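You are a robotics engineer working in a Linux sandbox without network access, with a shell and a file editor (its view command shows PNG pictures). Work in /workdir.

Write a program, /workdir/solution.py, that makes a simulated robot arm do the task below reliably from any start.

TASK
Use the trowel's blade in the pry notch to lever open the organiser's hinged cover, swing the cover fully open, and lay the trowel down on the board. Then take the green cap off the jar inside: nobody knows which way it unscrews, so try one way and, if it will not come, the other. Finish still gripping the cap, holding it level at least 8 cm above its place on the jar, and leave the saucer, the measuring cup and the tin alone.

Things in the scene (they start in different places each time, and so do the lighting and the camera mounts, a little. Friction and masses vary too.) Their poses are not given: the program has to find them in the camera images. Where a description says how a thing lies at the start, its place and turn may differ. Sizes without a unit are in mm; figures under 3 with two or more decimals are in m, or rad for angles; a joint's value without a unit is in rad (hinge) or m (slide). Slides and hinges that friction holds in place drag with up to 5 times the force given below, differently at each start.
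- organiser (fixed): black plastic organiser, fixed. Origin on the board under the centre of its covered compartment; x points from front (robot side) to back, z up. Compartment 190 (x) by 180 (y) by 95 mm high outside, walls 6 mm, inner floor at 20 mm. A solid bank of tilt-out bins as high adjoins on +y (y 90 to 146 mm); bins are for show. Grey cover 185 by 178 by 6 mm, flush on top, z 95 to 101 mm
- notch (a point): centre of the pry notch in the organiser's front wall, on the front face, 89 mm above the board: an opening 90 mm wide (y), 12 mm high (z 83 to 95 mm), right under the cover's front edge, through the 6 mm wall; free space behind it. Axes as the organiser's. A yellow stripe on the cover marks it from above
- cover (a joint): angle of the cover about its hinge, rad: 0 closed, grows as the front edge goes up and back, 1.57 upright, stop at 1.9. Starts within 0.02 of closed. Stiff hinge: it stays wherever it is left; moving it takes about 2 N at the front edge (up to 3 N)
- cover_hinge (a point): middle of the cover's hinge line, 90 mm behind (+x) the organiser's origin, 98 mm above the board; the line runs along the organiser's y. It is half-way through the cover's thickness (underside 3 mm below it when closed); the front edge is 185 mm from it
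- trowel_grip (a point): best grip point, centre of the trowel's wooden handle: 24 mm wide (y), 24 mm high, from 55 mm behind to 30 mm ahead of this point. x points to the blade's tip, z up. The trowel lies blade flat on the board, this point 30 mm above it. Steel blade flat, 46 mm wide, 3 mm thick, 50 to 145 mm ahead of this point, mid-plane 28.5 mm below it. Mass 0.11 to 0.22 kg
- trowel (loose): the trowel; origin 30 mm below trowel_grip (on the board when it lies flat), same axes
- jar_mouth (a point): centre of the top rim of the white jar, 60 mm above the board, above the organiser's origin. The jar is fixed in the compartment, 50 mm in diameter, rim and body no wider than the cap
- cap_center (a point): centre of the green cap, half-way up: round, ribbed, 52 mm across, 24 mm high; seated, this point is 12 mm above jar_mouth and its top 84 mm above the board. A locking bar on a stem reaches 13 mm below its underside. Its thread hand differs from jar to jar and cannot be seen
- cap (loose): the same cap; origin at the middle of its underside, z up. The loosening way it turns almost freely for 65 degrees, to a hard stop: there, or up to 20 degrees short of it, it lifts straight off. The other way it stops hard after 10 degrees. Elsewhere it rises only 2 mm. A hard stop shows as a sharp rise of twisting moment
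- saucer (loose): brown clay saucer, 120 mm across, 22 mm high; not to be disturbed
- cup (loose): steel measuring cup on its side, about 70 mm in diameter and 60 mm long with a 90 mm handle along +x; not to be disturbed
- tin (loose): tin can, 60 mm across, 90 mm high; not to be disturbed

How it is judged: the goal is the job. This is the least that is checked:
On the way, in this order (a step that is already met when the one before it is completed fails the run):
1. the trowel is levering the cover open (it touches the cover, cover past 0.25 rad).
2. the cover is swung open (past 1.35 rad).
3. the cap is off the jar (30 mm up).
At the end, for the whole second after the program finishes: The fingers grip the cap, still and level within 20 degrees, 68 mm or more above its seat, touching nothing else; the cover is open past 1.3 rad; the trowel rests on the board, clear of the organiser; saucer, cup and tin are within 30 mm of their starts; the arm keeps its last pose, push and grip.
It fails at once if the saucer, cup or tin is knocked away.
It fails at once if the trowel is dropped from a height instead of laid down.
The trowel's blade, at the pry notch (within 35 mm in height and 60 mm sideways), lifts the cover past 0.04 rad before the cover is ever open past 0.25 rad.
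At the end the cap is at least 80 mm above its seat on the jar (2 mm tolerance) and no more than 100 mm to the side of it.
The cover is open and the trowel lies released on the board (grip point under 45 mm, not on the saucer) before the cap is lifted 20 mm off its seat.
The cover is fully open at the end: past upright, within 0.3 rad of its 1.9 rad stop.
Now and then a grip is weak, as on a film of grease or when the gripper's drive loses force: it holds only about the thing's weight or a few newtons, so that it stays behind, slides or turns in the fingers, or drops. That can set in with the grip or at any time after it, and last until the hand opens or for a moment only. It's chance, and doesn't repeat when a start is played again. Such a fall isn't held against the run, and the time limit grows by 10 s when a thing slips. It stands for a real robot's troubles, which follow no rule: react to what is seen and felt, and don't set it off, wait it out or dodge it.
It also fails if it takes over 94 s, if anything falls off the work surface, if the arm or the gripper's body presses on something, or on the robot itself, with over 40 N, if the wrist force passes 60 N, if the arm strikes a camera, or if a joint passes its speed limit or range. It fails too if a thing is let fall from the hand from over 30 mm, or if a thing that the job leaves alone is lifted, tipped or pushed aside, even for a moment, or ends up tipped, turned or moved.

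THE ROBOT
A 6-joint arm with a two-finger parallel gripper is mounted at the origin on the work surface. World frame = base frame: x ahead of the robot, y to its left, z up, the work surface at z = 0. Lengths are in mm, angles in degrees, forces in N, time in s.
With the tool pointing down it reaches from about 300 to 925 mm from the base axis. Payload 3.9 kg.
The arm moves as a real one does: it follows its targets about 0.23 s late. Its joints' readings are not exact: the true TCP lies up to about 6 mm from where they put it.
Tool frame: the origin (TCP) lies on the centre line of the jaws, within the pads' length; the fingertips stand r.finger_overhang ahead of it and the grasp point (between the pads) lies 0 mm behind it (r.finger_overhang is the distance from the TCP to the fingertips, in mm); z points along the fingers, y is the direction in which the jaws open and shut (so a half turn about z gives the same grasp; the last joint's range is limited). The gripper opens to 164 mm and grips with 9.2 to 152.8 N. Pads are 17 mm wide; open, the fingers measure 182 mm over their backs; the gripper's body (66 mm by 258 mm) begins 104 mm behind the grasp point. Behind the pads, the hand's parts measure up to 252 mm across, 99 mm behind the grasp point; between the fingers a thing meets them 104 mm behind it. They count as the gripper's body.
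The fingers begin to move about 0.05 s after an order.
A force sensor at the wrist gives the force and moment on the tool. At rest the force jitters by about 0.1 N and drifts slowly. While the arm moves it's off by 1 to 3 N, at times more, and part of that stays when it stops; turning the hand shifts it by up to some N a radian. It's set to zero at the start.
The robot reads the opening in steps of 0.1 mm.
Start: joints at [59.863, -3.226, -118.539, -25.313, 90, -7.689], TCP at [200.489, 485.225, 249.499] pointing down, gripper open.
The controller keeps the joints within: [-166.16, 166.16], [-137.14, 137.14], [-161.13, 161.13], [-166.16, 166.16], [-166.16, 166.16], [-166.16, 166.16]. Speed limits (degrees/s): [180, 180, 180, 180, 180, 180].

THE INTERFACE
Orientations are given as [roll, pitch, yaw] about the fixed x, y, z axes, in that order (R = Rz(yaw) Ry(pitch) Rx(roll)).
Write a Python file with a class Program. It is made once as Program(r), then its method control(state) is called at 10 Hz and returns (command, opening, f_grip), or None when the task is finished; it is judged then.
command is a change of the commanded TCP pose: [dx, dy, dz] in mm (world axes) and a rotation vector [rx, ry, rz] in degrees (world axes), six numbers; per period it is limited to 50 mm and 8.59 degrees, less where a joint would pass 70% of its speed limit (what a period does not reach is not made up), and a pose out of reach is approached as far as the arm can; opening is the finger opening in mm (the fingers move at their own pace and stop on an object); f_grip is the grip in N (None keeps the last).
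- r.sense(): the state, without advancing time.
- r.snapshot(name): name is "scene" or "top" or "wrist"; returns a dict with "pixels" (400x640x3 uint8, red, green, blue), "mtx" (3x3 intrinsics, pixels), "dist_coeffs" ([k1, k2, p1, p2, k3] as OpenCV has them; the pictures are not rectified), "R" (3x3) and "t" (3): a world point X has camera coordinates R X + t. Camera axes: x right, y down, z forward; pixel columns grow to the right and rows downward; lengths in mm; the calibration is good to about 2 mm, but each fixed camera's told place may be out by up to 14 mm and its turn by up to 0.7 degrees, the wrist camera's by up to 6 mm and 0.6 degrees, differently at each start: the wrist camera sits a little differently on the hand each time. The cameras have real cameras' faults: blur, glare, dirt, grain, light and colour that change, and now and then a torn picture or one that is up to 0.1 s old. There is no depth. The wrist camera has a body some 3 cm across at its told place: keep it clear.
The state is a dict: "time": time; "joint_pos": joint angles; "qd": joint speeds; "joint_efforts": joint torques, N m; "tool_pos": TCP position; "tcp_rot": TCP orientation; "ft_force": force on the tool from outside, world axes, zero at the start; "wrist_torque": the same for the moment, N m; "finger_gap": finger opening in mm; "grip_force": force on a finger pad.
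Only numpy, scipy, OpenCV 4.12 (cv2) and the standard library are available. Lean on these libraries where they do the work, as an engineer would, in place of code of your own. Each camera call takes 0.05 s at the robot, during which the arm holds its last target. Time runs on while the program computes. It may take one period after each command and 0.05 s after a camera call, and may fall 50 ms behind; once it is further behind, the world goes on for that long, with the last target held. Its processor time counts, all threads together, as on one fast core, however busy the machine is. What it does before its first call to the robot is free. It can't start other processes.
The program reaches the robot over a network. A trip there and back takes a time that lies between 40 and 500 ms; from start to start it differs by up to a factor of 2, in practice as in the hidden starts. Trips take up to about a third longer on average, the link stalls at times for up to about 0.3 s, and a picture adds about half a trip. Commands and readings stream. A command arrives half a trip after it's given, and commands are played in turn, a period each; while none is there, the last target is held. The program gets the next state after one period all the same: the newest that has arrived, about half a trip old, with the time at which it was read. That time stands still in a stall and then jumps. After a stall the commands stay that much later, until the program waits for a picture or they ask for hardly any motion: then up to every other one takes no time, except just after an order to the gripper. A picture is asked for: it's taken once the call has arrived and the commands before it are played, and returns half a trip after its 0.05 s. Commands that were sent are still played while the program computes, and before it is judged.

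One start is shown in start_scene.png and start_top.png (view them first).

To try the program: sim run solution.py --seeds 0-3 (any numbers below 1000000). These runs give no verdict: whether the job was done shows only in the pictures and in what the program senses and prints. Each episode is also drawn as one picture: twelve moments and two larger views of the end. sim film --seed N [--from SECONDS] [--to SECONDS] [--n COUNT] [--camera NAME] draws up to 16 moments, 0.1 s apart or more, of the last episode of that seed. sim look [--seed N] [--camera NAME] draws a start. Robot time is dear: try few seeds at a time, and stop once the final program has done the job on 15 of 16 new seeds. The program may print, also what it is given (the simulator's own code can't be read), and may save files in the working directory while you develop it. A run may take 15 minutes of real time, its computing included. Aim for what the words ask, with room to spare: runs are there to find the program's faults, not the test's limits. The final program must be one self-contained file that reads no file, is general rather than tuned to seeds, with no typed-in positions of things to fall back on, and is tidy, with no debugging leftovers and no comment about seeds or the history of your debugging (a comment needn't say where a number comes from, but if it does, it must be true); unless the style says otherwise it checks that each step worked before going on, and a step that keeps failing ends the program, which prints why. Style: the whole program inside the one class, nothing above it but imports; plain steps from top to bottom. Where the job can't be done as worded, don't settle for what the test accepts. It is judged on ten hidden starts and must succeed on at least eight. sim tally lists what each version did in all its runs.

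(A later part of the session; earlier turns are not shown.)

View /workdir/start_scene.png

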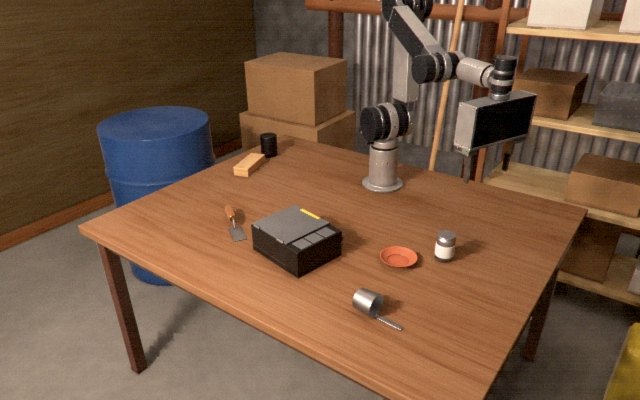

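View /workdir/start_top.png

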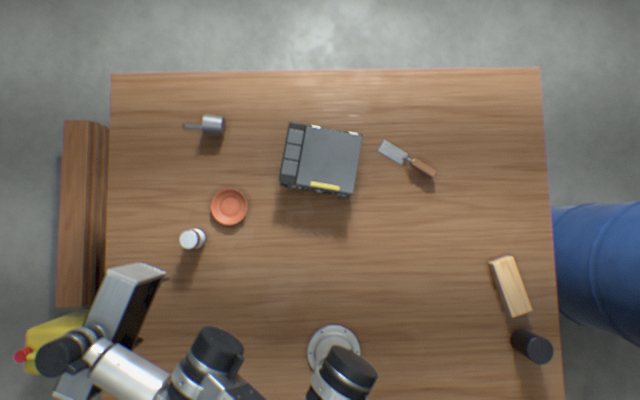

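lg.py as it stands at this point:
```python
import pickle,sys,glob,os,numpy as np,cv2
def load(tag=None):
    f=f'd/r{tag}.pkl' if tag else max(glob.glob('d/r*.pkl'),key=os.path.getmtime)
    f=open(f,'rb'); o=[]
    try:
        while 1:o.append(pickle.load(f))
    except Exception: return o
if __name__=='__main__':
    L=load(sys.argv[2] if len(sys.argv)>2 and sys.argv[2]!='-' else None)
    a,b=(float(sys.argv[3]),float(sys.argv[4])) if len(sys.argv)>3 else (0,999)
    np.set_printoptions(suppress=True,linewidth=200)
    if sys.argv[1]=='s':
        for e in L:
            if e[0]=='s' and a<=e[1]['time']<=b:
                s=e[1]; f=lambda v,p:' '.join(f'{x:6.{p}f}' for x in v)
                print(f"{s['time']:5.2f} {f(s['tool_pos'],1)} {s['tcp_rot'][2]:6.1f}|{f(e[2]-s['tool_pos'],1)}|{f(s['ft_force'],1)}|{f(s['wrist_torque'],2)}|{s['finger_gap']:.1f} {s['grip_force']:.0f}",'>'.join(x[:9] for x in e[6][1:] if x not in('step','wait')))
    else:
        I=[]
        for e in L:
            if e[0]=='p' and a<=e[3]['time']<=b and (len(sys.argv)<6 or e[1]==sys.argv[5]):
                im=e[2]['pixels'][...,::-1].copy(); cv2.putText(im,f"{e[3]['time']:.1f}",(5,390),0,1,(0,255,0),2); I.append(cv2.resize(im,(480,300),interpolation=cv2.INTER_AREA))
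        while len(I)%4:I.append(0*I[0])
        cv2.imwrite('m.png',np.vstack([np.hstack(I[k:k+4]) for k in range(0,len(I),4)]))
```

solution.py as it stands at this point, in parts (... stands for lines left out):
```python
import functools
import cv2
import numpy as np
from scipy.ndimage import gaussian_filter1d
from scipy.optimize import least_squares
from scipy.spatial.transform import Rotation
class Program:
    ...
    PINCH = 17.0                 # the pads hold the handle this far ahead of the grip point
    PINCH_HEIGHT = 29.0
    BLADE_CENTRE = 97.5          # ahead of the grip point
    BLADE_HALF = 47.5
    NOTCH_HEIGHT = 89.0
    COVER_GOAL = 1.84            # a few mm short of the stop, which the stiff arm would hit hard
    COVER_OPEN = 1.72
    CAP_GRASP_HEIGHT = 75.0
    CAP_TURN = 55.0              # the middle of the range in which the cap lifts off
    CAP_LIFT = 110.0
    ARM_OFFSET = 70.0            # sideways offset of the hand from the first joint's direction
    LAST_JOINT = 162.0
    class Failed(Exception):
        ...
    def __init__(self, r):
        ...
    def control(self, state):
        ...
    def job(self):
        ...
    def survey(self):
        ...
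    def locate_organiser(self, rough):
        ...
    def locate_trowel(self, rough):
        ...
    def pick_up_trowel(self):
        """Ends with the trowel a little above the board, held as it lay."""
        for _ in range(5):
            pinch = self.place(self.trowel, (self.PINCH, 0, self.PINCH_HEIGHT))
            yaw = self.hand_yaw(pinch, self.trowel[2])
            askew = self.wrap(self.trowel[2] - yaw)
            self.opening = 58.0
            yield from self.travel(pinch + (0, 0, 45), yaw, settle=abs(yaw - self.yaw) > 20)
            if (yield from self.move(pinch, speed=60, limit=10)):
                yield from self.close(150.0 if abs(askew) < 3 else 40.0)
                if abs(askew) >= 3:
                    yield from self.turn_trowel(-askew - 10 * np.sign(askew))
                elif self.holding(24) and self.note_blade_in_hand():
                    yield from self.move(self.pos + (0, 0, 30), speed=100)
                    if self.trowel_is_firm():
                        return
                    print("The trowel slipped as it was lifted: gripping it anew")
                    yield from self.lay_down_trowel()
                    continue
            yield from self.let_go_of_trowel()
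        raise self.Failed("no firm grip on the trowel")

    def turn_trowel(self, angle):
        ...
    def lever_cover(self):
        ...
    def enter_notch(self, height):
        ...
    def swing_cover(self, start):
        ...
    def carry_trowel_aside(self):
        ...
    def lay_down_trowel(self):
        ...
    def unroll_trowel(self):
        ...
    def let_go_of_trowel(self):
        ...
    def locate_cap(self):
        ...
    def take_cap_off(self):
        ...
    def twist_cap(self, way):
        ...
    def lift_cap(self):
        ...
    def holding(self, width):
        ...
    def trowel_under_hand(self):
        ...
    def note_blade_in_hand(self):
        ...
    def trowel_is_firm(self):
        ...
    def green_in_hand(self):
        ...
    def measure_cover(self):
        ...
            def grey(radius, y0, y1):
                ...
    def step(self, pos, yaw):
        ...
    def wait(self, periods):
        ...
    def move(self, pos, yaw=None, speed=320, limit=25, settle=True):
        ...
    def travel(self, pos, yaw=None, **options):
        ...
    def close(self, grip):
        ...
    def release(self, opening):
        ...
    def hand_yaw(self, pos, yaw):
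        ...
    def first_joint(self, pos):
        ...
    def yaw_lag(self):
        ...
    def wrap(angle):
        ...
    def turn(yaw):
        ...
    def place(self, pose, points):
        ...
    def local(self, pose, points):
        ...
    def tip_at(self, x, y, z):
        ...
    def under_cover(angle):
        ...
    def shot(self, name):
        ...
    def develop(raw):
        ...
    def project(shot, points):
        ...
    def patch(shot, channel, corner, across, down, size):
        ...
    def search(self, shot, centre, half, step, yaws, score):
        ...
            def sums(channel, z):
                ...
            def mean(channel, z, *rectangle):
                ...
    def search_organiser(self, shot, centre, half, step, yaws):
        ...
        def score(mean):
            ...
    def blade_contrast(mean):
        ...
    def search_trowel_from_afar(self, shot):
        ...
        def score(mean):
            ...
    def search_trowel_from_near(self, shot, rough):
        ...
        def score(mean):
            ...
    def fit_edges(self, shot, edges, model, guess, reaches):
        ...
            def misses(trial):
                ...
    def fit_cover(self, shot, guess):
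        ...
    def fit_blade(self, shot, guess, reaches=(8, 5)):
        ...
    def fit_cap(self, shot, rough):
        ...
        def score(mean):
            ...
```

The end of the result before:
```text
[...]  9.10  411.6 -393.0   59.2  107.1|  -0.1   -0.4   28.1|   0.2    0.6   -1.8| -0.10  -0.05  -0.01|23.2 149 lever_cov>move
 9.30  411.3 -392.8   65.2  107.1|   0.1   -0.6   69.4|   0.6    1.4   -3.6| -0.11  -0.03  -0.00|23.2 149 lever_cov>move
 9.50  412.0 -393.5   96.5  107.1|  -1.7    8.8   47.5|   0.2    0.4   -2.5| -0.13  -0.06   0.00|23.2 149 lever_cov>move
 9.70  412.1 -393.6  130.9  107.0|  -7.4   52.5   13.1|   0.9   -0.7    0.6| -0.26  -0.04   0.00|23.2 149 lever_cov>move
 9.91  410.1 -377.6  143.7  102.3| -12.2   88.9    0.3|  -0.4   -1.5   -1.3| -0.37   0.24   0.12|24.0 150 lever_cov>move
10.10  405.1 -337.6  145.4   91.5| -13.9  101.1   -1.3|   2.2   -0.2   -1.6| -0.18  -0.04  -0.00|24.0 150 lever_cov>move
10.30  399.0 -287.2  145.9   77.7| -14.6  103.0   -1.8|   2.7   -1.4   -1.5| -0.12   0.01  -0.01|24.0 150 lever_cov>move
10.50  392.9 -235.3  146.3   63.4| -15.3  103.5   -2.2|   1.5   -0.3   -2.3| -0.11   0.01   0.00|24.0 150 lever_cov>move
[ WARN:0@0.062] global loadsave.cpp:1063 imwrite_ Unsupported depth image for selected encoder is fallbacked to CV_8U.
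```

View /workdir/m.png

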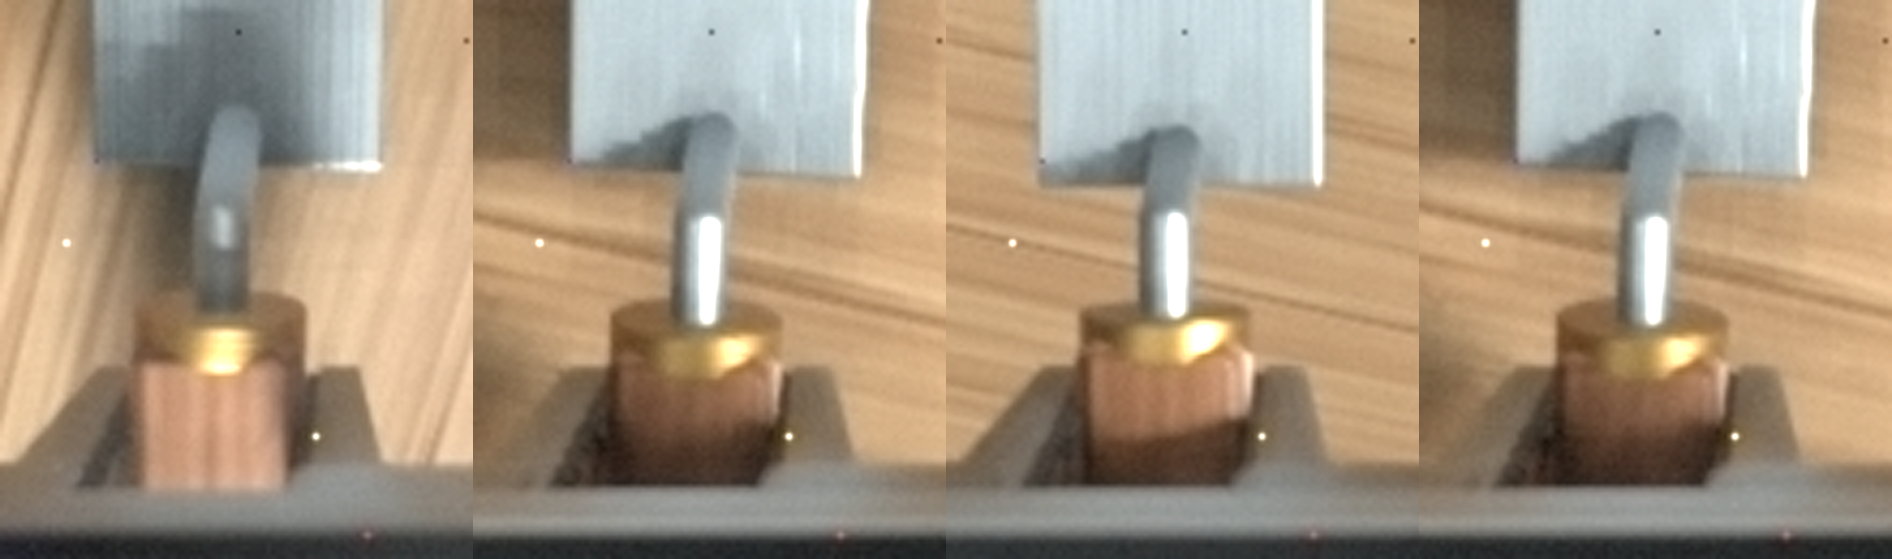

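```bash
cd /workdir; python3 - <<'E'
s=open('solution.py').read()
def rep(a,b):
    global s
    assert a in s,a
    s=s.replace(a,b)
rep('''                yield from self.close(150.0 if abs(askew) < 3 else 40.0)
                if abs(askew) >= 3:
                    yield from self.turn_trowel(-askew - 10 * np.sign(askew))
                elif self.holding(24) and self.note_blade_in_hand():
                    yield from self.move(self.pos + (0, 0, 30), speed=100)
                    if self.trowel_is_firm():
                        return
                    print("The trowel slipped as it was lifted: gripping it anew")
                    yield from self.lay_down_trowel()
                    continue
            yield from self.let_go_of_trowel()
''','''                yield from self.close(20.0)    # lightly at first, so that the handle squares up
                yield from self.close(150.0)
            if self.holding(24) and abs(askew) > 3:
                yield from self.turn_trowel(-askew - 12 * np.sign(askew))
                yield from self.let_go_of_trowel()
            elif self.holding(24) and self.note_blade_in_hand():
                yield from self.move(self.pos + (0, 0, 30), speed=100)
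                if self.trowel_is_firm():
                    return
                print("The trowel slipped as it was lifted: gripping it anew")
                yield from self.lay_down_trowel()
            else:
                print("No good grip on the trowel: gripping it anew")
                yield from self.let_go_of_trowel()
''')
open('solution.py','w').write(s)
E
(cat solution.py tail.py inject.py; echo "PLAN=[('swing_cover',24)]; HIDE=True") > dev.py; sim run dev.py --seeds 15 | grep -v search_;  python3 lg.py s - 24 42 | cut -c1-140 | awk 'NR%2'; sim film --seed 15 --from 24 --to 39 --n 16
```

```text
seed 15: stopped at 38.20 s: the force at the wrist passed 60 N (38.2 s, 0.2 s of it while the program computed)
  peaks (forces smoothed over 0.04 s; joint_speed as a share of its limit): {'wrist_N': 63.32, 'joint_speed': 0.38}
  printed:
    tag 98197673
      2.7 fit_cover [564.16  71.64 -12.69] 1.0
      6.2 fit_blade [ 488.7  -288.41  152.55    1.03    1.04] 1.0
     12.1 fit_blade [ 483.22 -290.78  172.77    1.03    1.04] 1.0
    No good grip on the trowel: gripping it anew
     18.3 fit_blade [ 480.56 -295.8  -187.44    1.03    1.04] 1.0
     21.1 fit_blade [ 477.66 -296.73 -190.26    1.03    1.05] 1.0
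     22.0 fit_blade [ 477.82 -296.54 -190.06    1.03    1.05] 1.0
     22.0 trowel_is_firm 1.0
     25.8 fit_blade [ 480.91 -300.72 -187.69    1.      1.02] 1.0
     25.8 fit_blade [ 480.9  -300.77 -187.61    1.      1.02] 1.0
     25.8 fit_blade [ 480.91 -300.74 -187.68    1.      1.02] 1.0
     25.8 trowel_is_firm 0.0
    The trowel slipped on the way to the organiser
     28.4 fit_blade [ 480.85 -300.71 -188.03    1.      1.02] 1.0
     28.4 fit_blade [ 480.85 -300.71 -188.03    1.      1.02] 1.0
     28.4 fit_blade [ 480.85 -300.7  -188.12    1.      1.02] 1.0
     28.4 trowel_is_firm 0.0
     33.7 fit_blade [ 474.34 -146.57  -12.89    1.03    1.05] 1.0
     33.7 measure_cover 0.0
    The cover is only at 0.00 rad: trying again
     36.8 fit_blade [ 476.3  -146.78  -17.36    1.04    1.05] 1.0
     37.7 trowel_is_firm 0.0
    The trowel slipped as it was lifted: gripping it anew
     37.7 trowel_is_firm 0.0
seed 15 drawn, picture: /workdir/pics/film_12_15.png
1 run
24.08  451.6 -181.8  145.7 -113.1| -41.1   46.5   -1.7|  -0.4   -1.1   -2.4|  0.04  -0.05  -0.00|23.2 150 lever_cov>move
24.28  430.6 -157.5  146.1  -98.5| -41.5   46.6   -2.1|  -0.1   -1.6   -1.0|  0.04  -0.07  -0.02|23.2 150 lever_cov>move
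24.48  409.2 -133.0  146.2  -84.0| -41.6   46.6   -2.2|   1.1    0.2   -2.1|  0.08  -0.00  -0.01|23.2 150 lever_cov>move
24.68  387.9 -108.5  146.3  -69.4| -41.6   46.4   -2.2|   0.9   -0.0   -1.1|  0.05   0.01  -0.01|23.2 150 lever_cov>move
24.88  366.5  -83.9  146.4  -54.9| -41.6   46.3   -2.3|   1.0   -0.9   -1.9|  0.06   0.02  -0.03|23.2 150 lever_cov>move
25.08  345.1  -59.4  146.4  -40.3| -38.1   42.1   -2.3|  -0.2   -1.0   -2.4|  0.05   0.05  -0.02|23.2 150 lever_cov>move
25.28  324.1  -35.3  146.4  -26.0| -20.7   22.1   -2.3|  -0.6    1.3   -1.3|  0.10   0.09  -0.01|23.2 150 lever_cov>move
25.48  309.7  -19.3  146.0  -16.4|  -6.3    6.1   -2.0|  -0.3    0.5   -0.7|  0.14   0.14  -0.02|23.2 150 lever_cov>move
25.68  305.2  -14.4  145.4  -13.4|  -1.7    1.2   -1.3|  -0.4   -0.5   -1.6|  0.03   0.05   0.01|23.2 150 lever_cov>move
26.31  303.6  -12.9  144.6  -12.7|  -5.7  -24.7   -0.5|   0.1   -0.2   -1.1|  0.01   0.06   0.00|23.2 150 carry_tro>move
26.50  302.5  -17.8  144.5  -12.6| -15.5  -68.5   -0.5|   0.6    0.8   -1.2|  0.20  -0.01  -0.02|23.2 150 carry_tro>move
26.71  296.6  -47.7  144.6  -12.6| -15.2  -63.0   -0.5|   0.4    0.3   -1.2|  0.11   0.00  -0.00|23.2 150 carry_tro>move
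26.91  287.6  -85.9  144.2  -12.6|  21.4  -31.0    0.6|  -0.2   -1.2   -0.7| -0.12   0.07  -0.03|23.2 150 carry_tro>travel>move
27.11  289.0 -106.0  144.1  -12.7|  75.1  -23.3    2.2|  -2.3   -0.9   -0.4| -0.05   0.24  -0.00|23.2 150 carry_tro>travel>move
27.31  319.9 -118.4  146.5  -12.7|  99.2  -23.4    1.3|  -2.5   -0.9    0.1|  0.01   0.17  -0.01|23.2 150 carry_tro>travel>move
27.51  369.7 -130.9  148.6  -12.7| 104.5  -23.2    0.7|   1.0   -0.1   -2.1|  0.00   0.07   0.00|23.2 150 carry_tro>travel>move
27.69  419.4 -142.3  149.7  -12.7|  82.3  -18.0    0.3|  -0.4    0.2   -1.4|  0.00   0.03  -0.01|23.2 150 carry_tro>travel>move
27.91  471.8 -154.1  150.6  -12.7|  29.9   -6.2   -0.6|   2.4   -1.1   -0.9| -0.06  -0.23  -0.01|23.2 150 carry_tro>travel>move
28.11  493.8 -158.6  150.3  -12.7|   7.9   -1.7   -0.3|   0.5   -0.6   -1.9| -0.03  -0.10  -0.02|23.2 150 carry_tro>travel>move
28.31  500.2 -159.6  150.4  -12.7|   1.5   -0.7   -0.4|   0.0   -0.6   -1.4|  0.01  -0.00  -0.01|23.2 150 carry_tro>travel>move
28.98  501.9 -159.9  150.5  -12.7|  -0.2   -0.4  -16.5|  -0.3   -0.5   -1.5| -0.02   0.10  -0.02|23.9 15 lay_down_>unroll_tr
29.18  502.8 -160.4  146.8  -12.7| -16.3    3.5  -16.5|   0.2   -0.9    0.4| -0.00   0.00  -0.02|23.9 15 lay_down_>unroll_tr
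29.38  497.4 -158.4  135.6  -12.7| -25.6    4.8  -10.7|   0.3   -1.1   -1.2|  0.00  -0.04  -0.02|23.9 15 lay_down_>unroll_tr
29.57  485.1 -155.8  129.9  -12.7| -27.3    5.4  -12.0|  -0.3   -0.0   -1.3|  0.00   0.03  -0.01|23.9 15 lay_down_>unroll_tr
29.78  470.4 -152.8  124.2  -12.7| -25.8    5.3  -14.8|   0.1   -0.4   -1.5|  0.01   0.04  -0.03|23.9 15 lay_down_>unroll_tr
29.98  456.5 -149.8  117.1  -12.7| -24.1    5.1  -17.6|  -0.3    0.5   -1.0|  0.00   0.05   0.00|23.9 15 lay_down_>unroll_tr
30.18  443.5 -146.9  108.4  -12.7| -22.1    4.7  -20.3|   0.3   -0.1   -1.0|  0.01   0.06  -0.00|23.9 15 lay_down_>unroll_tr
30.38  431.7 -144.3   98.7  -12.7| -20.0    4.3  -23.1|   0.1   -0.3   -1.0|  0.02   0.04  -0.01|23.9 15 lay_down_>unroll_tr
30.58  420.8 -141.8   86.9  -12.7| -17.4    3.6  -24.9|  -0.0   -1.4   -1.1|  0.03   0.05  -0.01|23.9 15 lay_down_>unroll_tr
30.78  411.4 -139.7   74.2  -12.7| -14.6    3.0  -26.7|  -0.4   -0.4   -1.1|  0.01   0.04  -0.02|23.9 15 lay_down_>unroll_tr
30.98  403.4 -137.9   60.6  -12.7|  -9.8    1.9  -22.7|   0.0   -0.5   -0.8|  0.01   0.06  -0.00|23.9 15 lay_down_>unroll_tr
31.18  397.3 -136.5   47.5  -12.7|  -5.2    0.9  -14.9|   0.1   -0.1   -1.0|  0.03   0.07  -0.00|23.9 15 lay_down_>unroll_tr
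31.38  394.3 -135.9   38.8  -12.7|  -2.9    0.4   -9.2|   0.4   -0.6    0.9|  0.00  -0.23  -0.00|23.9 15 lay_down_>unroll_tr
31.58  392.7 -135.5   33.4  -12.7|  -1.3   -0.0   -3.9|   0.8   -0.7    1.0| -0.04  -0.32  -0.02|23.9 15 lay_down_>unroll_tr
31.78  391.8 -135.2   30.8  -12.7|  -0.4   -0.3   -1.2|   0.4   -0.3    1.1| -0.06  -0.34  -0.02|23.9 15 lay_down_>let_go_of>release
31.98  391.5 -135.0   30.1  -12.7|  -0.1   -0.4   -0.5|  -0.2   -0.3    0.6| -0.00  -0.03  -0.01|32.0 0 lay_down_>let_go_of>release
32.18  391.5 -135.1   30.0  -12.7|  -0.1   -0.4    7.4|   0.0   -0.2    0.7| -0.01  -0.04  -0.01|56.3 0 lay_down_>let_go_of>travel>move
32.38  391.2 -134.9   30.5  -12.7|   0.2   -0.5   46.0|   0.7   -0.5    0.1| -0.04  -0.10  -0.00|58.0 0 lay_down_>let_go_of>travel>move
32.58  390.6 -134.7   45.3  -12.7|   0.7   -0.8   54.7|  -0.2    0.3   -0.4| -0.00  -0.05  -0.01|58.0 0 lay_down_>let_go_of>travel>move
32.78  391.7 -135.2   77.3  -12.7|  -0.3   -0.2   49.3|   0.4    0.1    1.4| -0.02  -0.05   0.00|58.0 0 lay_down_>let_go_of>locate_tr>travel
32.98  391.2 -135.0  101.1  -12.7|   0.2   -0.5   70.0|   0.4    0.5   -0.1| -0.02  -0.03  -0.00|80.2 0 lay_down_>let_go_of>locate_tr>travel
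33.18  391.8 -135.3  134.9  -12.7|  -0.4   -0.1   45.1|  -0.1    0.5    1.1| -0.00  -0.07  -0.00|107.4 0 lay_down_>let_go_of>locate_tr>trave
33.38  392.0 -135.4  167.2  -12.7|  -0.6   -0.1   12.8|   0.4   -0.7    2.3| -0.00  -0.04  -0.01|109.9 0 lay_down_>let_go_of>locate_tr>trave
33.58  391.2 -135.0  177.2  -12.7|   0.1   -0.5    2.8|  -0.3   -0.5    0.8|  0.01  -0.04  -0.02|110.0 0 lay_down_>let_go_of>locate_tr>trave
34.05  391.5 -135.1  180.3  -12.7|   1.0    1.4  -26.8|  -0.2   -0.7    0.3|  0.00  -0.05  -0.02|110.0 0 pick_up_t>travel>move
34.25  392.9 -135.6  175.4  -12.7|   1.9    5.3  -74.9|  -0.9   -0.3    1.7| -0.03  -0.06  -0.01|87.8 0 pick_up_t>travel>move
34.45  395.4 -134.3  143.2  -12.8|   0.5    5.7  -69.2|  -1.1   -0.9    1.5| -0.01  -0.03  -0.02|60.6 0 pick_up_t>travel>move
34.65  396.9 -131.5  100.4  -12.8|  -1.0    2.9  -37.7|  -1.1   -0.7   -0.8| -0.01  -0.04  -0.01|58.1 0 pick_up_t>move
34.85  396.9 -129.7   76.6  -12.9|  -1.0    1.1  -25.1|   0.4   -0.1    0.4|  0.01  -0.04  -0.01|58.0 0 pick_up_t>move
35.05  396.9 -129.3   63.0  -12.9|  -1.0    0.7  -22.8|  -0.2   -0.3    0.0| -0.01  -0.04  -0.02|58.0 0 pick_up_t>move
35.17  396.9 -129.2   55.7  -12.9|  -1.0    0.6  -26.7|  -0.1   -0.4    0.1| -0.02  -0.03  -0.01|58.0 0 pick_up_t>move
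35.45  396.9 -129.2   40.1  -12.9|  -1.1    0.6  -11.1|   1.1    0.3    0.1| -0.01  -0.03   0.01|58.0 0 pick_up_t>move
35.65  396.5 -128.8   32.0  -12.9|  -0.6    0.2   -3.0|   0.3   -0.4    0.1|  0.00  -0.04  -0.01|58.0 0 pick_up_t>move
35.85  396.3 -128.5   30.0  -12.9|  -0.4   -0.1   -1.0|   0.3   -0.1    0.5| -0.01  -0.04  -0.01|58.0 0 pick_up_t>close
36.05  396.1 -128.3   29.7  -12.9|  -0.3   -0.3   -0.7|   0.1   -0.1    0.5| -0.01  -0.03  -0.00|49.9 0 pick_up_t>close
36.25  396.1 -128.2   29.6  -12.9|  -0.2   -0.4   -0.6|   0.1    0.4    1.0|  0.12  -0.08   0.01|24.7 19 pick_up_t>close
36.45  396.1 -128.2   29.5  -12.9|  -0.3   -0.4   -0.5|  -0.2    0.1    1.6|  0.10   0.05   0.01|24.7 19 pick_up_t>close
36.65  396.1 -128.2   29.5  -12.9|  -0.3   -0.4   -0.5|   0.2    0.2    1.5|  0.15  -0.10   0.03|23.5 145 pick_up_t>close
36.98  396.1 -128.2   29.5  -12.9|  -0.2   -0.5   14.5|   0.1    0.2    1.5|  0.14  -0.09   0.03|23.5 145 pick_up_t>move
37.18  394.7 -127.4   33.0  -12.9|   1.2   -1.2   26.0|  -0.3   -0.3   -1.7|  0.03   0.06   0.01|23.5 145 pick_up_t>move
37.38  395.2 -127.7   45.3  -12.9|   0.7   -0.9   13.7|   0.2   -1.0   -1.7|  0.01   0.04  -0.00|23.5 145 pick_up_t>move
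37.58  395.5 -127.9   56.1  -12.9|   0.3   -0.7    2.9|   0.6   -0.4   -0.6|  0.02   0.04   0.00|23.5 145 pick_up_t>move
37.78  395.9 -128.0   58.8  -12.9|  -6.0    0.8  -13.6|   0.1   -0.5   -0.1|  0.01  -0.00  -0.01|23.8 9 pick_up_t>lay_down_>unroll_tr
37.98  395.4 -128.0   55.9  -12.9|  -8.3    1.4  -19.3|   0.6   -0.8    0.9|  0.00  -0.06  -0.03|0.5 0 pick_up_t>lay_down_>unroll_tr
picture: /workdir/pics/part_1_15.png
```

```bash
cd /workdir; python3 lg.py s - 14 16.8 | cut -c1-140; echo; python3 lg.py s - 20 24 | cut -c1-140; echo; python3 lg.py s - 37.3 39 | cut -c1-140; sim film --seed 15 --from 37.4 --to 38.2 --n 8 --camera wrist
```

```text
14.06  563.3 -300.6   30.4  172.8|  -0.2   -0.3   -1.4|  -0.6    0.0    0.3| -0.02  -0.03  -0.00|58.0 0 pick_up_t>close
14.16  563.3 -300.6   29.9  172.8|  -0.2   -0.3   -0.9|  -0.6   -0.1   -0.0| -0.02  -0.03   0.00|58.0 0 pick_up_t>close
14.26  563.3 -300.6   29.7  172.8|  -0.2   -0.3   -0.7|  -0.6   -0.2    0.1| -0.02  -0.02  -0.01|49.9 0 pick_up_t>close
14.35  563.3 -300.6   29.7  172.8|  -0.2   -0.3   -0.7|  -0.6   -0.1    0.1| -0.02  -0.03  -0.00|37.1 0 pick_up_t>close
14.46  563.3 -300.6   29.6  172.8|  -0.2   -0.3   -0.6|  -0.6   -0.2    0.7| -0.02  -0.02  -0.00|24.2 20 pick_up_t>close
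14.56  563.3 -300.6   29.6  172.8|  -0.2   -0.3   -0.6|  -0.9   -0.3    0.6| -0.05   0.03   0.02|24.2 19 pick_up_t>close
14.66  563.3 -300.6   29.6  172.8|  -0.2   -0.3   -0.6|  -0.9   -1.5    0.0| -0.33   0.01   0.14|24.1 10 pick_up_t>close
14.76  563.2 -300.7   29.5  172.8|  -0.1   -0.2   -0.5|  -0.6   -0.1    0.4|  0.11  -0.04  -0.02|24.0 8 pick_up_t>close
14.86  563.2 -300.7   29.5  172.8|  -0.1   -0.2   -0.5|  -0.6   -0.2    0.3|  0.07  -0.04  -0.01|24.0 8 pick_up_t>close
14.96  563.2 -300.7   29.5  172.8|  -0.1   -0.2   -0.5|  -0.5   -0.0    0.4|  0.05  -0.06  -0.02|24.0 8 pick_up_t>close
15.06  563.2 -300.7   29.5  172.8|  -0.1   -0.2   -0.5|  -0.5   -0.1    0.4|  0.06  -0.06  -0.02|24.0 8 pick_up_t>close
15.16  563.2 -300.7   29.5  172.8|  -0.1   -0.2   -0.5|  -0.5   -0.0    0.4|  0.06  -0.06  -0.03|24.0 8 pick_up_t>close
15.26  563.2 -300.7   29.5  172.8|  -0.1   -0.2   -0.5|  -0.5   -0.1    0.3|  0.07  -0.06  -0.02|24.0 8 pick_up_t>close
15.36  563.2 -300.7   29.5  172.8|  -0.1   -0.2   -0.5|  -0.5   -0.1    0.4|  0.08  -0.06  -0.02|24.0 8 pick_up_t>close
15.46  563.2 -300.7   29.5  172.8|  -0.1   -0.2   -0.5|  -0.5   -0.1    0.4|  0.06  -0.05  -0.01|24.0 8 pick_up_t>close
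15.56  563.2 -300.7   29.5  172.8|  -0.1   -0.2   -0.5|  -0.5   -0.1    0.4|  0.06  -0.05  -0.01|24.0 8 pick_up_t>close
15.66  563.2 -300.7   29.5  172.8|  -0.1   -0.2   -0.5|  -0.6   -0.1    0.3|  0.07  -0.06  -0.01|24.0 8 pick_up_t>close
15.76  563.2 -300.7   29.5  172.8|  -0.1   -0.2   -0.5|  -0.5   -0.1    0.3|  0.07  -0.06  -0.02|24.0 8 pick_up_t>close
15.86  563.2 -300.7   29.5  172.8|  -0.1   -0.2   -0.5|  -0.5    0.0    0.3|  0.09  -0.05  -0.02|24.0 8 pick_up_t>close
15.96  563.2 -300.7   29.5  172.8|  -0.1   -0.2   -0.5|  -0.6   -0.2    0.3|  0.07  -0.07  -0.02|24.0 8 pick_up_t>close
16.06  563.2 -300.7   29.5  172.8|  -0.1   -0.2   -0.5|  -0.5   -0.0    0.3|  0.09  -0.06  -0.02|24.0 8 pick_up_t>close
16.15  563.2 -300.7   29.5  172.8|  -0.1   -0.2   -0.5|  -0.4    0.0    0.4|  0.08  -0.06  -0.02|24.0 8 pick_up_t>close
16.26  563.2 -300.7   29.5  172.8|  -0.1   -0.2   -0.5|  -0.4   -0.0    0.4|  0.09  -0.07  -0.02|24.0 8 pick_up_t>close
16.36  563.2 -300.7   29.5  172.8|  -0.1   -0.2   -0.5|  -0.4    0.0    0.3|  0.09  -0.06  -0.02|24.0 8 pick_up_t>let_go_of>release
16.46  563.2 -300.7   29.5  172.8|  -0.1   -0.2   -0.5|  -0.5   -0.1    0.4|  0.08  -0.07  -0.03|24.0 8 pick_up_t>let_go_of>release
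16.56  563.2 -300.7   29.5  172.8|  -0.1   -0.2   -0.5|  -0.7   -0.2    0.3| -0.02  -0.03   0.00|32.0 0 pick_up_t>let_go_of>release
16.66  563.2 -300.7   29.5  172.8|  -0.1   -0.2   -0.5|  -0.6   -0.4    0.4| -0.02  -0.01   0.00|46.2 0 pick_up_t>let_go_of>release
16.76  563.2 -300.7   29.5  172.8|  -0.1   -0.2    7.4|  -0.7   -0.4    0.3| -0.03  -0.03  -0.01|56.3 0 pick_up_t>let_go_of>travel>move

20.00  560.6 -305.8   34.3  172.6|  -0.2   -0.4   -5.3|  -0.5   -0.2    0.2| -0.04  -0.01  -0.00|58.0 0 pick_up_t>move
20.10  560.5 -305.8   31.5  172.6|  -0.1   -0.4   -2.5|  -0.4    0.4   -0.1| -0.03  -0.01  -0.01|58.0 0 pick_up_t>move
20.20  560.6 -305.9   30.4  172.6|  -0.2   -0.3   -1.4|  -0.6   -0.1    0.2| -0.03  -0.02  -0.00|58.0 0 pick_up_t>close
20.30  560.6 -305.9   29.9  172.6|  -0.2   -0.3   -0.9|  -0.4    0.1    0.3| -0.02  -0.03  -0.00|58.0 0 pick_up_t>close
20.40  560.6 -305.9   29.7  172.6|  -0.2   -0.3   -0.7|  -0.3    0.0    0.2| -0.03  -0.01  -0.00|49.9 0 pick_up_t>close
20.49  560.6 -305.9   29.6  172.6|  -0.2   -0.3   -0.6|  -0.2   -0.1    0.4| -0.02  -0.02   0.00|37.1 0 pick_up_t>close
20.60  560.7 -305.9   29.6  172.6|  -0.3   -0.4   -0.6|  -0.1   -0.3    1.0| -0.02  -0.02   0.00|24.4 19 pick_up_t>close
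20.70  560.7 -305.9   29.6  172.6|  -0.3   -0.4   -0.6|  -0.6   -0.3    0.9| -0.05   0.04   0.02|24.4 19 pick_up_t>close
20.80  560.7 -305.8   29.5  172.6|  -0.3   -0.4   -0.5|  -0.4   -0.4    1.1| -0.03   0.02   0.02|24.4 19 pick_up_t>close
20.90  560.7 -305.8   29.6  172.6|  -0.3   -0.4   -0.6|  -0.6   -0.8    1.4| -0.11   0.08   0.04|23.3 148 pick_up_t>close
21.00  560.7 -305.9   29.6  172.6|  -0.3   -0.4   -0.6|  -0.7   -0.7    1.3| -0.10   0.06   0.03|23.3 148 pick_up_t>close
21.09  560.7 -305.8   29.6  172.6|  -0.3   -0.4    6.9|  -0.7   -0.7    1.3| -0.10   0.07   0.04|23.3 148 pick_up_t>move
21.34  560.7 -305.9   29.6  172.6|  -0.3   -0.4   14.4|  -0.5   -0.8    1.7| -0.11   0.02   0.02|23.3 148 pick_up_t>move
21.44  560.4 -305.6   29.8  172.6|  -0.0   -0.6   21.7|  -0.1   -0.1   -2.0| -0.06  -0.12   0.02|23.3 148 pick_up_t>move
21.54  559.4 -304.9   32.6  172.6|   1.0   -1.3   26.4|  -0.3    0.5   -1.8|  0.01  -0.07   0.01|23.3 148 pick_up_t>move
21.64  559.7 -305.1   38.7  172.6|   0.7   -1.1   20.3|  -0.4    0.0   -1.7| -0.03  -0.10   0.01|23.3 148 pick_up_t>move
21.74  560.2 -305.4   46.1  172.6|   0.2   -0.8   12.9|  -1.1   -0.3   -1.4| -0.05  -0.12  -0.01|23.3 148 pick_up_t>move
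21.84  560.6 -305.8   53.0  172.6|  -0.2   -0.4    6.0|  -0.7    0.4   -0.7| -0.06  -0.12  -0.01|23.3 148 pick_up_t>move
21.94  560.7 -305.9   56.8  172.6|  -0.3   -0.3    2.2|  -0.7   -0.0   -0.8| -0.04  -0.11  -0.00|23.3 148 pick_up_t>move
22.04  560.5 -305.8   58.2  172.6|  -0.1   -0.4   10.2|  -0.5   -0.3   -0.9| -0.03  -0.09   0.01|23.3 148 lever_cov>move
22.28  560.5 -305.9   59.2  172.6|  -0.1   -0.4   28.1|  -0.6   -0.4   -1.0| -0.04  -0.11   0.00|23.3 148 lever_cov>move
22.38  560.3 -305.7   60.4  172.6|   0.1   -0.5   55.3|  -0.4   -0.5   -1.7| -0.05  -0.09   0.01|23.3 148 lever_cov>move
22.48  560.1 -305.7   66.6  172.6|   0.3   -0.5   67.9|  -0.3   -0.2   -1.8| -0.08   0.01   0.00|23.5 63 lever_cov>move
22.58  560.4 -305.9   79.8  172.6|  -0.0   -0.3   64.2|   0.6   -0.9   -2.8| -0.04  -0.10  -0.00|23.2 150 lever_cov>move
22.68  560.9 -306.3   97.5  172.6|  -4.1    4.1   46.5|  -0.7   -1.0   -1.5| -0.04  -0.12   0.01|23.2 150 lever_cov>move
22.78  561.4 -306.6  118.7  172.6| -11.7   12.6   25.3|  -0.6    0.9    0.2| -0.05  -0.11  -0.00|23.2 150 lever_cov>move
22.88  561.0 -306.3  132.8  172.8| -22.0   24.5   11.2|   0.2    0.0    0.4| -0.06  -0.16  -0.01|23.2 150 lever_cov>move
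22.98  558.8 -304.3  140.3  174.3| -30.5   34.7    3.7|   0.4   -1.2    0.5| -0.13  -0.17   0.00|23.2 150 lever_cov>move
23.08  553.7 -298.8  143.7  177.7| -36.2   41.4    0.3|   0.9   -0.5    0.2| -0.14  -0.21  -0.01|23.2 150 lever_cov>move
23.18  545.5 -289.5  144.5 -177.1| -38.6   44.4   -0.5|   0.3    0.1   -1.3| -0.06  -0.13  -0.00|23.2 150 lever_cov>move
23.28  536.1 -278.8  145.1 -170.7| -40.0   45.8   -1.1|  -0.1   -1.3   -2.3| -0.04  -0.11   0.00|23.2 150 lever_cov>move
23.38  526.0 -267.1  145.4 -163.8| -40.6   46.3   -1.4|  -0.8    1.1   -1.7| -0.00  -0.11  -0.01|23.2 150 lever_cov>move
23.48  515.6 -255.1  145.6 -156.7| -40.9   46.6   -1.5|   0.9    0.3   -1.5|  0.01  -0.10  -0.01|23.2 150 lever_cov>move
23.58  505.0 -243.0  145.6 -149.5| -40.9   46.6   -1.6|   0.3   -0.8   -0.3|  0.02  -0.09  -0.00|23.2 150 lever_cov>move
23.68  494.3 -230.7  145.6 -142.2| -41.0   46.6   -1.6|  -1.5   -2.0   -0.5|  0.04  -0.09   0.01|23.2 150 lever_cov>move
23.78  483.7 -218.5  145.7 -134.9| -41.1   46.6   -1.6|  -2.0   -1.1   -0.7|  0.04  -0.08  -0.01|23.2 150 lever_cov>move
23.88  473.0 -206.3  145.7 -127.7| -41.1   46.6   -1.7|  -0.8   -0.6   -1.7|  0.06  -0.07  -0.00|23.2 150 lever_cov>move
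23.98  462.3 -194.1  145.7 -120.4| -41.1   46.6   -1.7|  -0.9    1.4   -0.0|  0.04  -0.07  -0.01|23.2 150 lever_cov>move

37.38  395.2 -127.7   45.3  -12.9|   0.7   -0.9   13.7|   0.2   -1.0   -1.7|  0.01   0.04  -0.00|23.5 145 pick_up_t>move
37.48  395.4 -127.8   52.3  -12.9|   0.5   -0.8    6.7|   0.2   -0.7   -0.3|  0.01   0.04  -0.01|23.5 145 pick_up_t>move
37.58  395.5 -127.9   56.1  -12.9|   0.3   -0.7    2.9|   0.6   -0.4   -0.6|  0.02   0.04   0.00|23.5 145 pick_up_t>move
37.68  395.8 -128.0   58.0  -12.9|  -3.3    0.1   -6.2|   0.6   -0.9   -0.0| -0.05  -0.07  -0.02|23.9 13 pick_up_t>lay_down_>unroll_tr
37.78  395.9 -128.0   58.8  -12.9|  -6.0    0.8  -13.6|   0.1   -0.5   -0.1|  0.01  -0.00  -0.01|23.8 9 pick_up_t>lay_down_>unroll_tr
37.88  396.2 -128.2   58.8  -12.9|  -8.0    1.3  -18.6|   0.8   -0.7    1.5|  0.01  -0.11  -0.03|3.8 0 pick_up_t>lay_down_>unroll_tr
37.98  395.4 -128.0   55.9  -12.9|  -8.3    1.4  -19.3|   0.6   -0.8    0.9|  0.00  -0.06  -0.03|0.5 0 pick_up_t>lay_down_>unroll_tr
38.08  393.1 -127.4   50.6  -12.9|  -6.7    0.9  -16.7|   0.0   -0.2    2.3|  0.03   0.10  -0.01|0.5 1 pick_up_t>lay_down_>unroll_tr
picture: /workdir/pics/part_2_15.png
```

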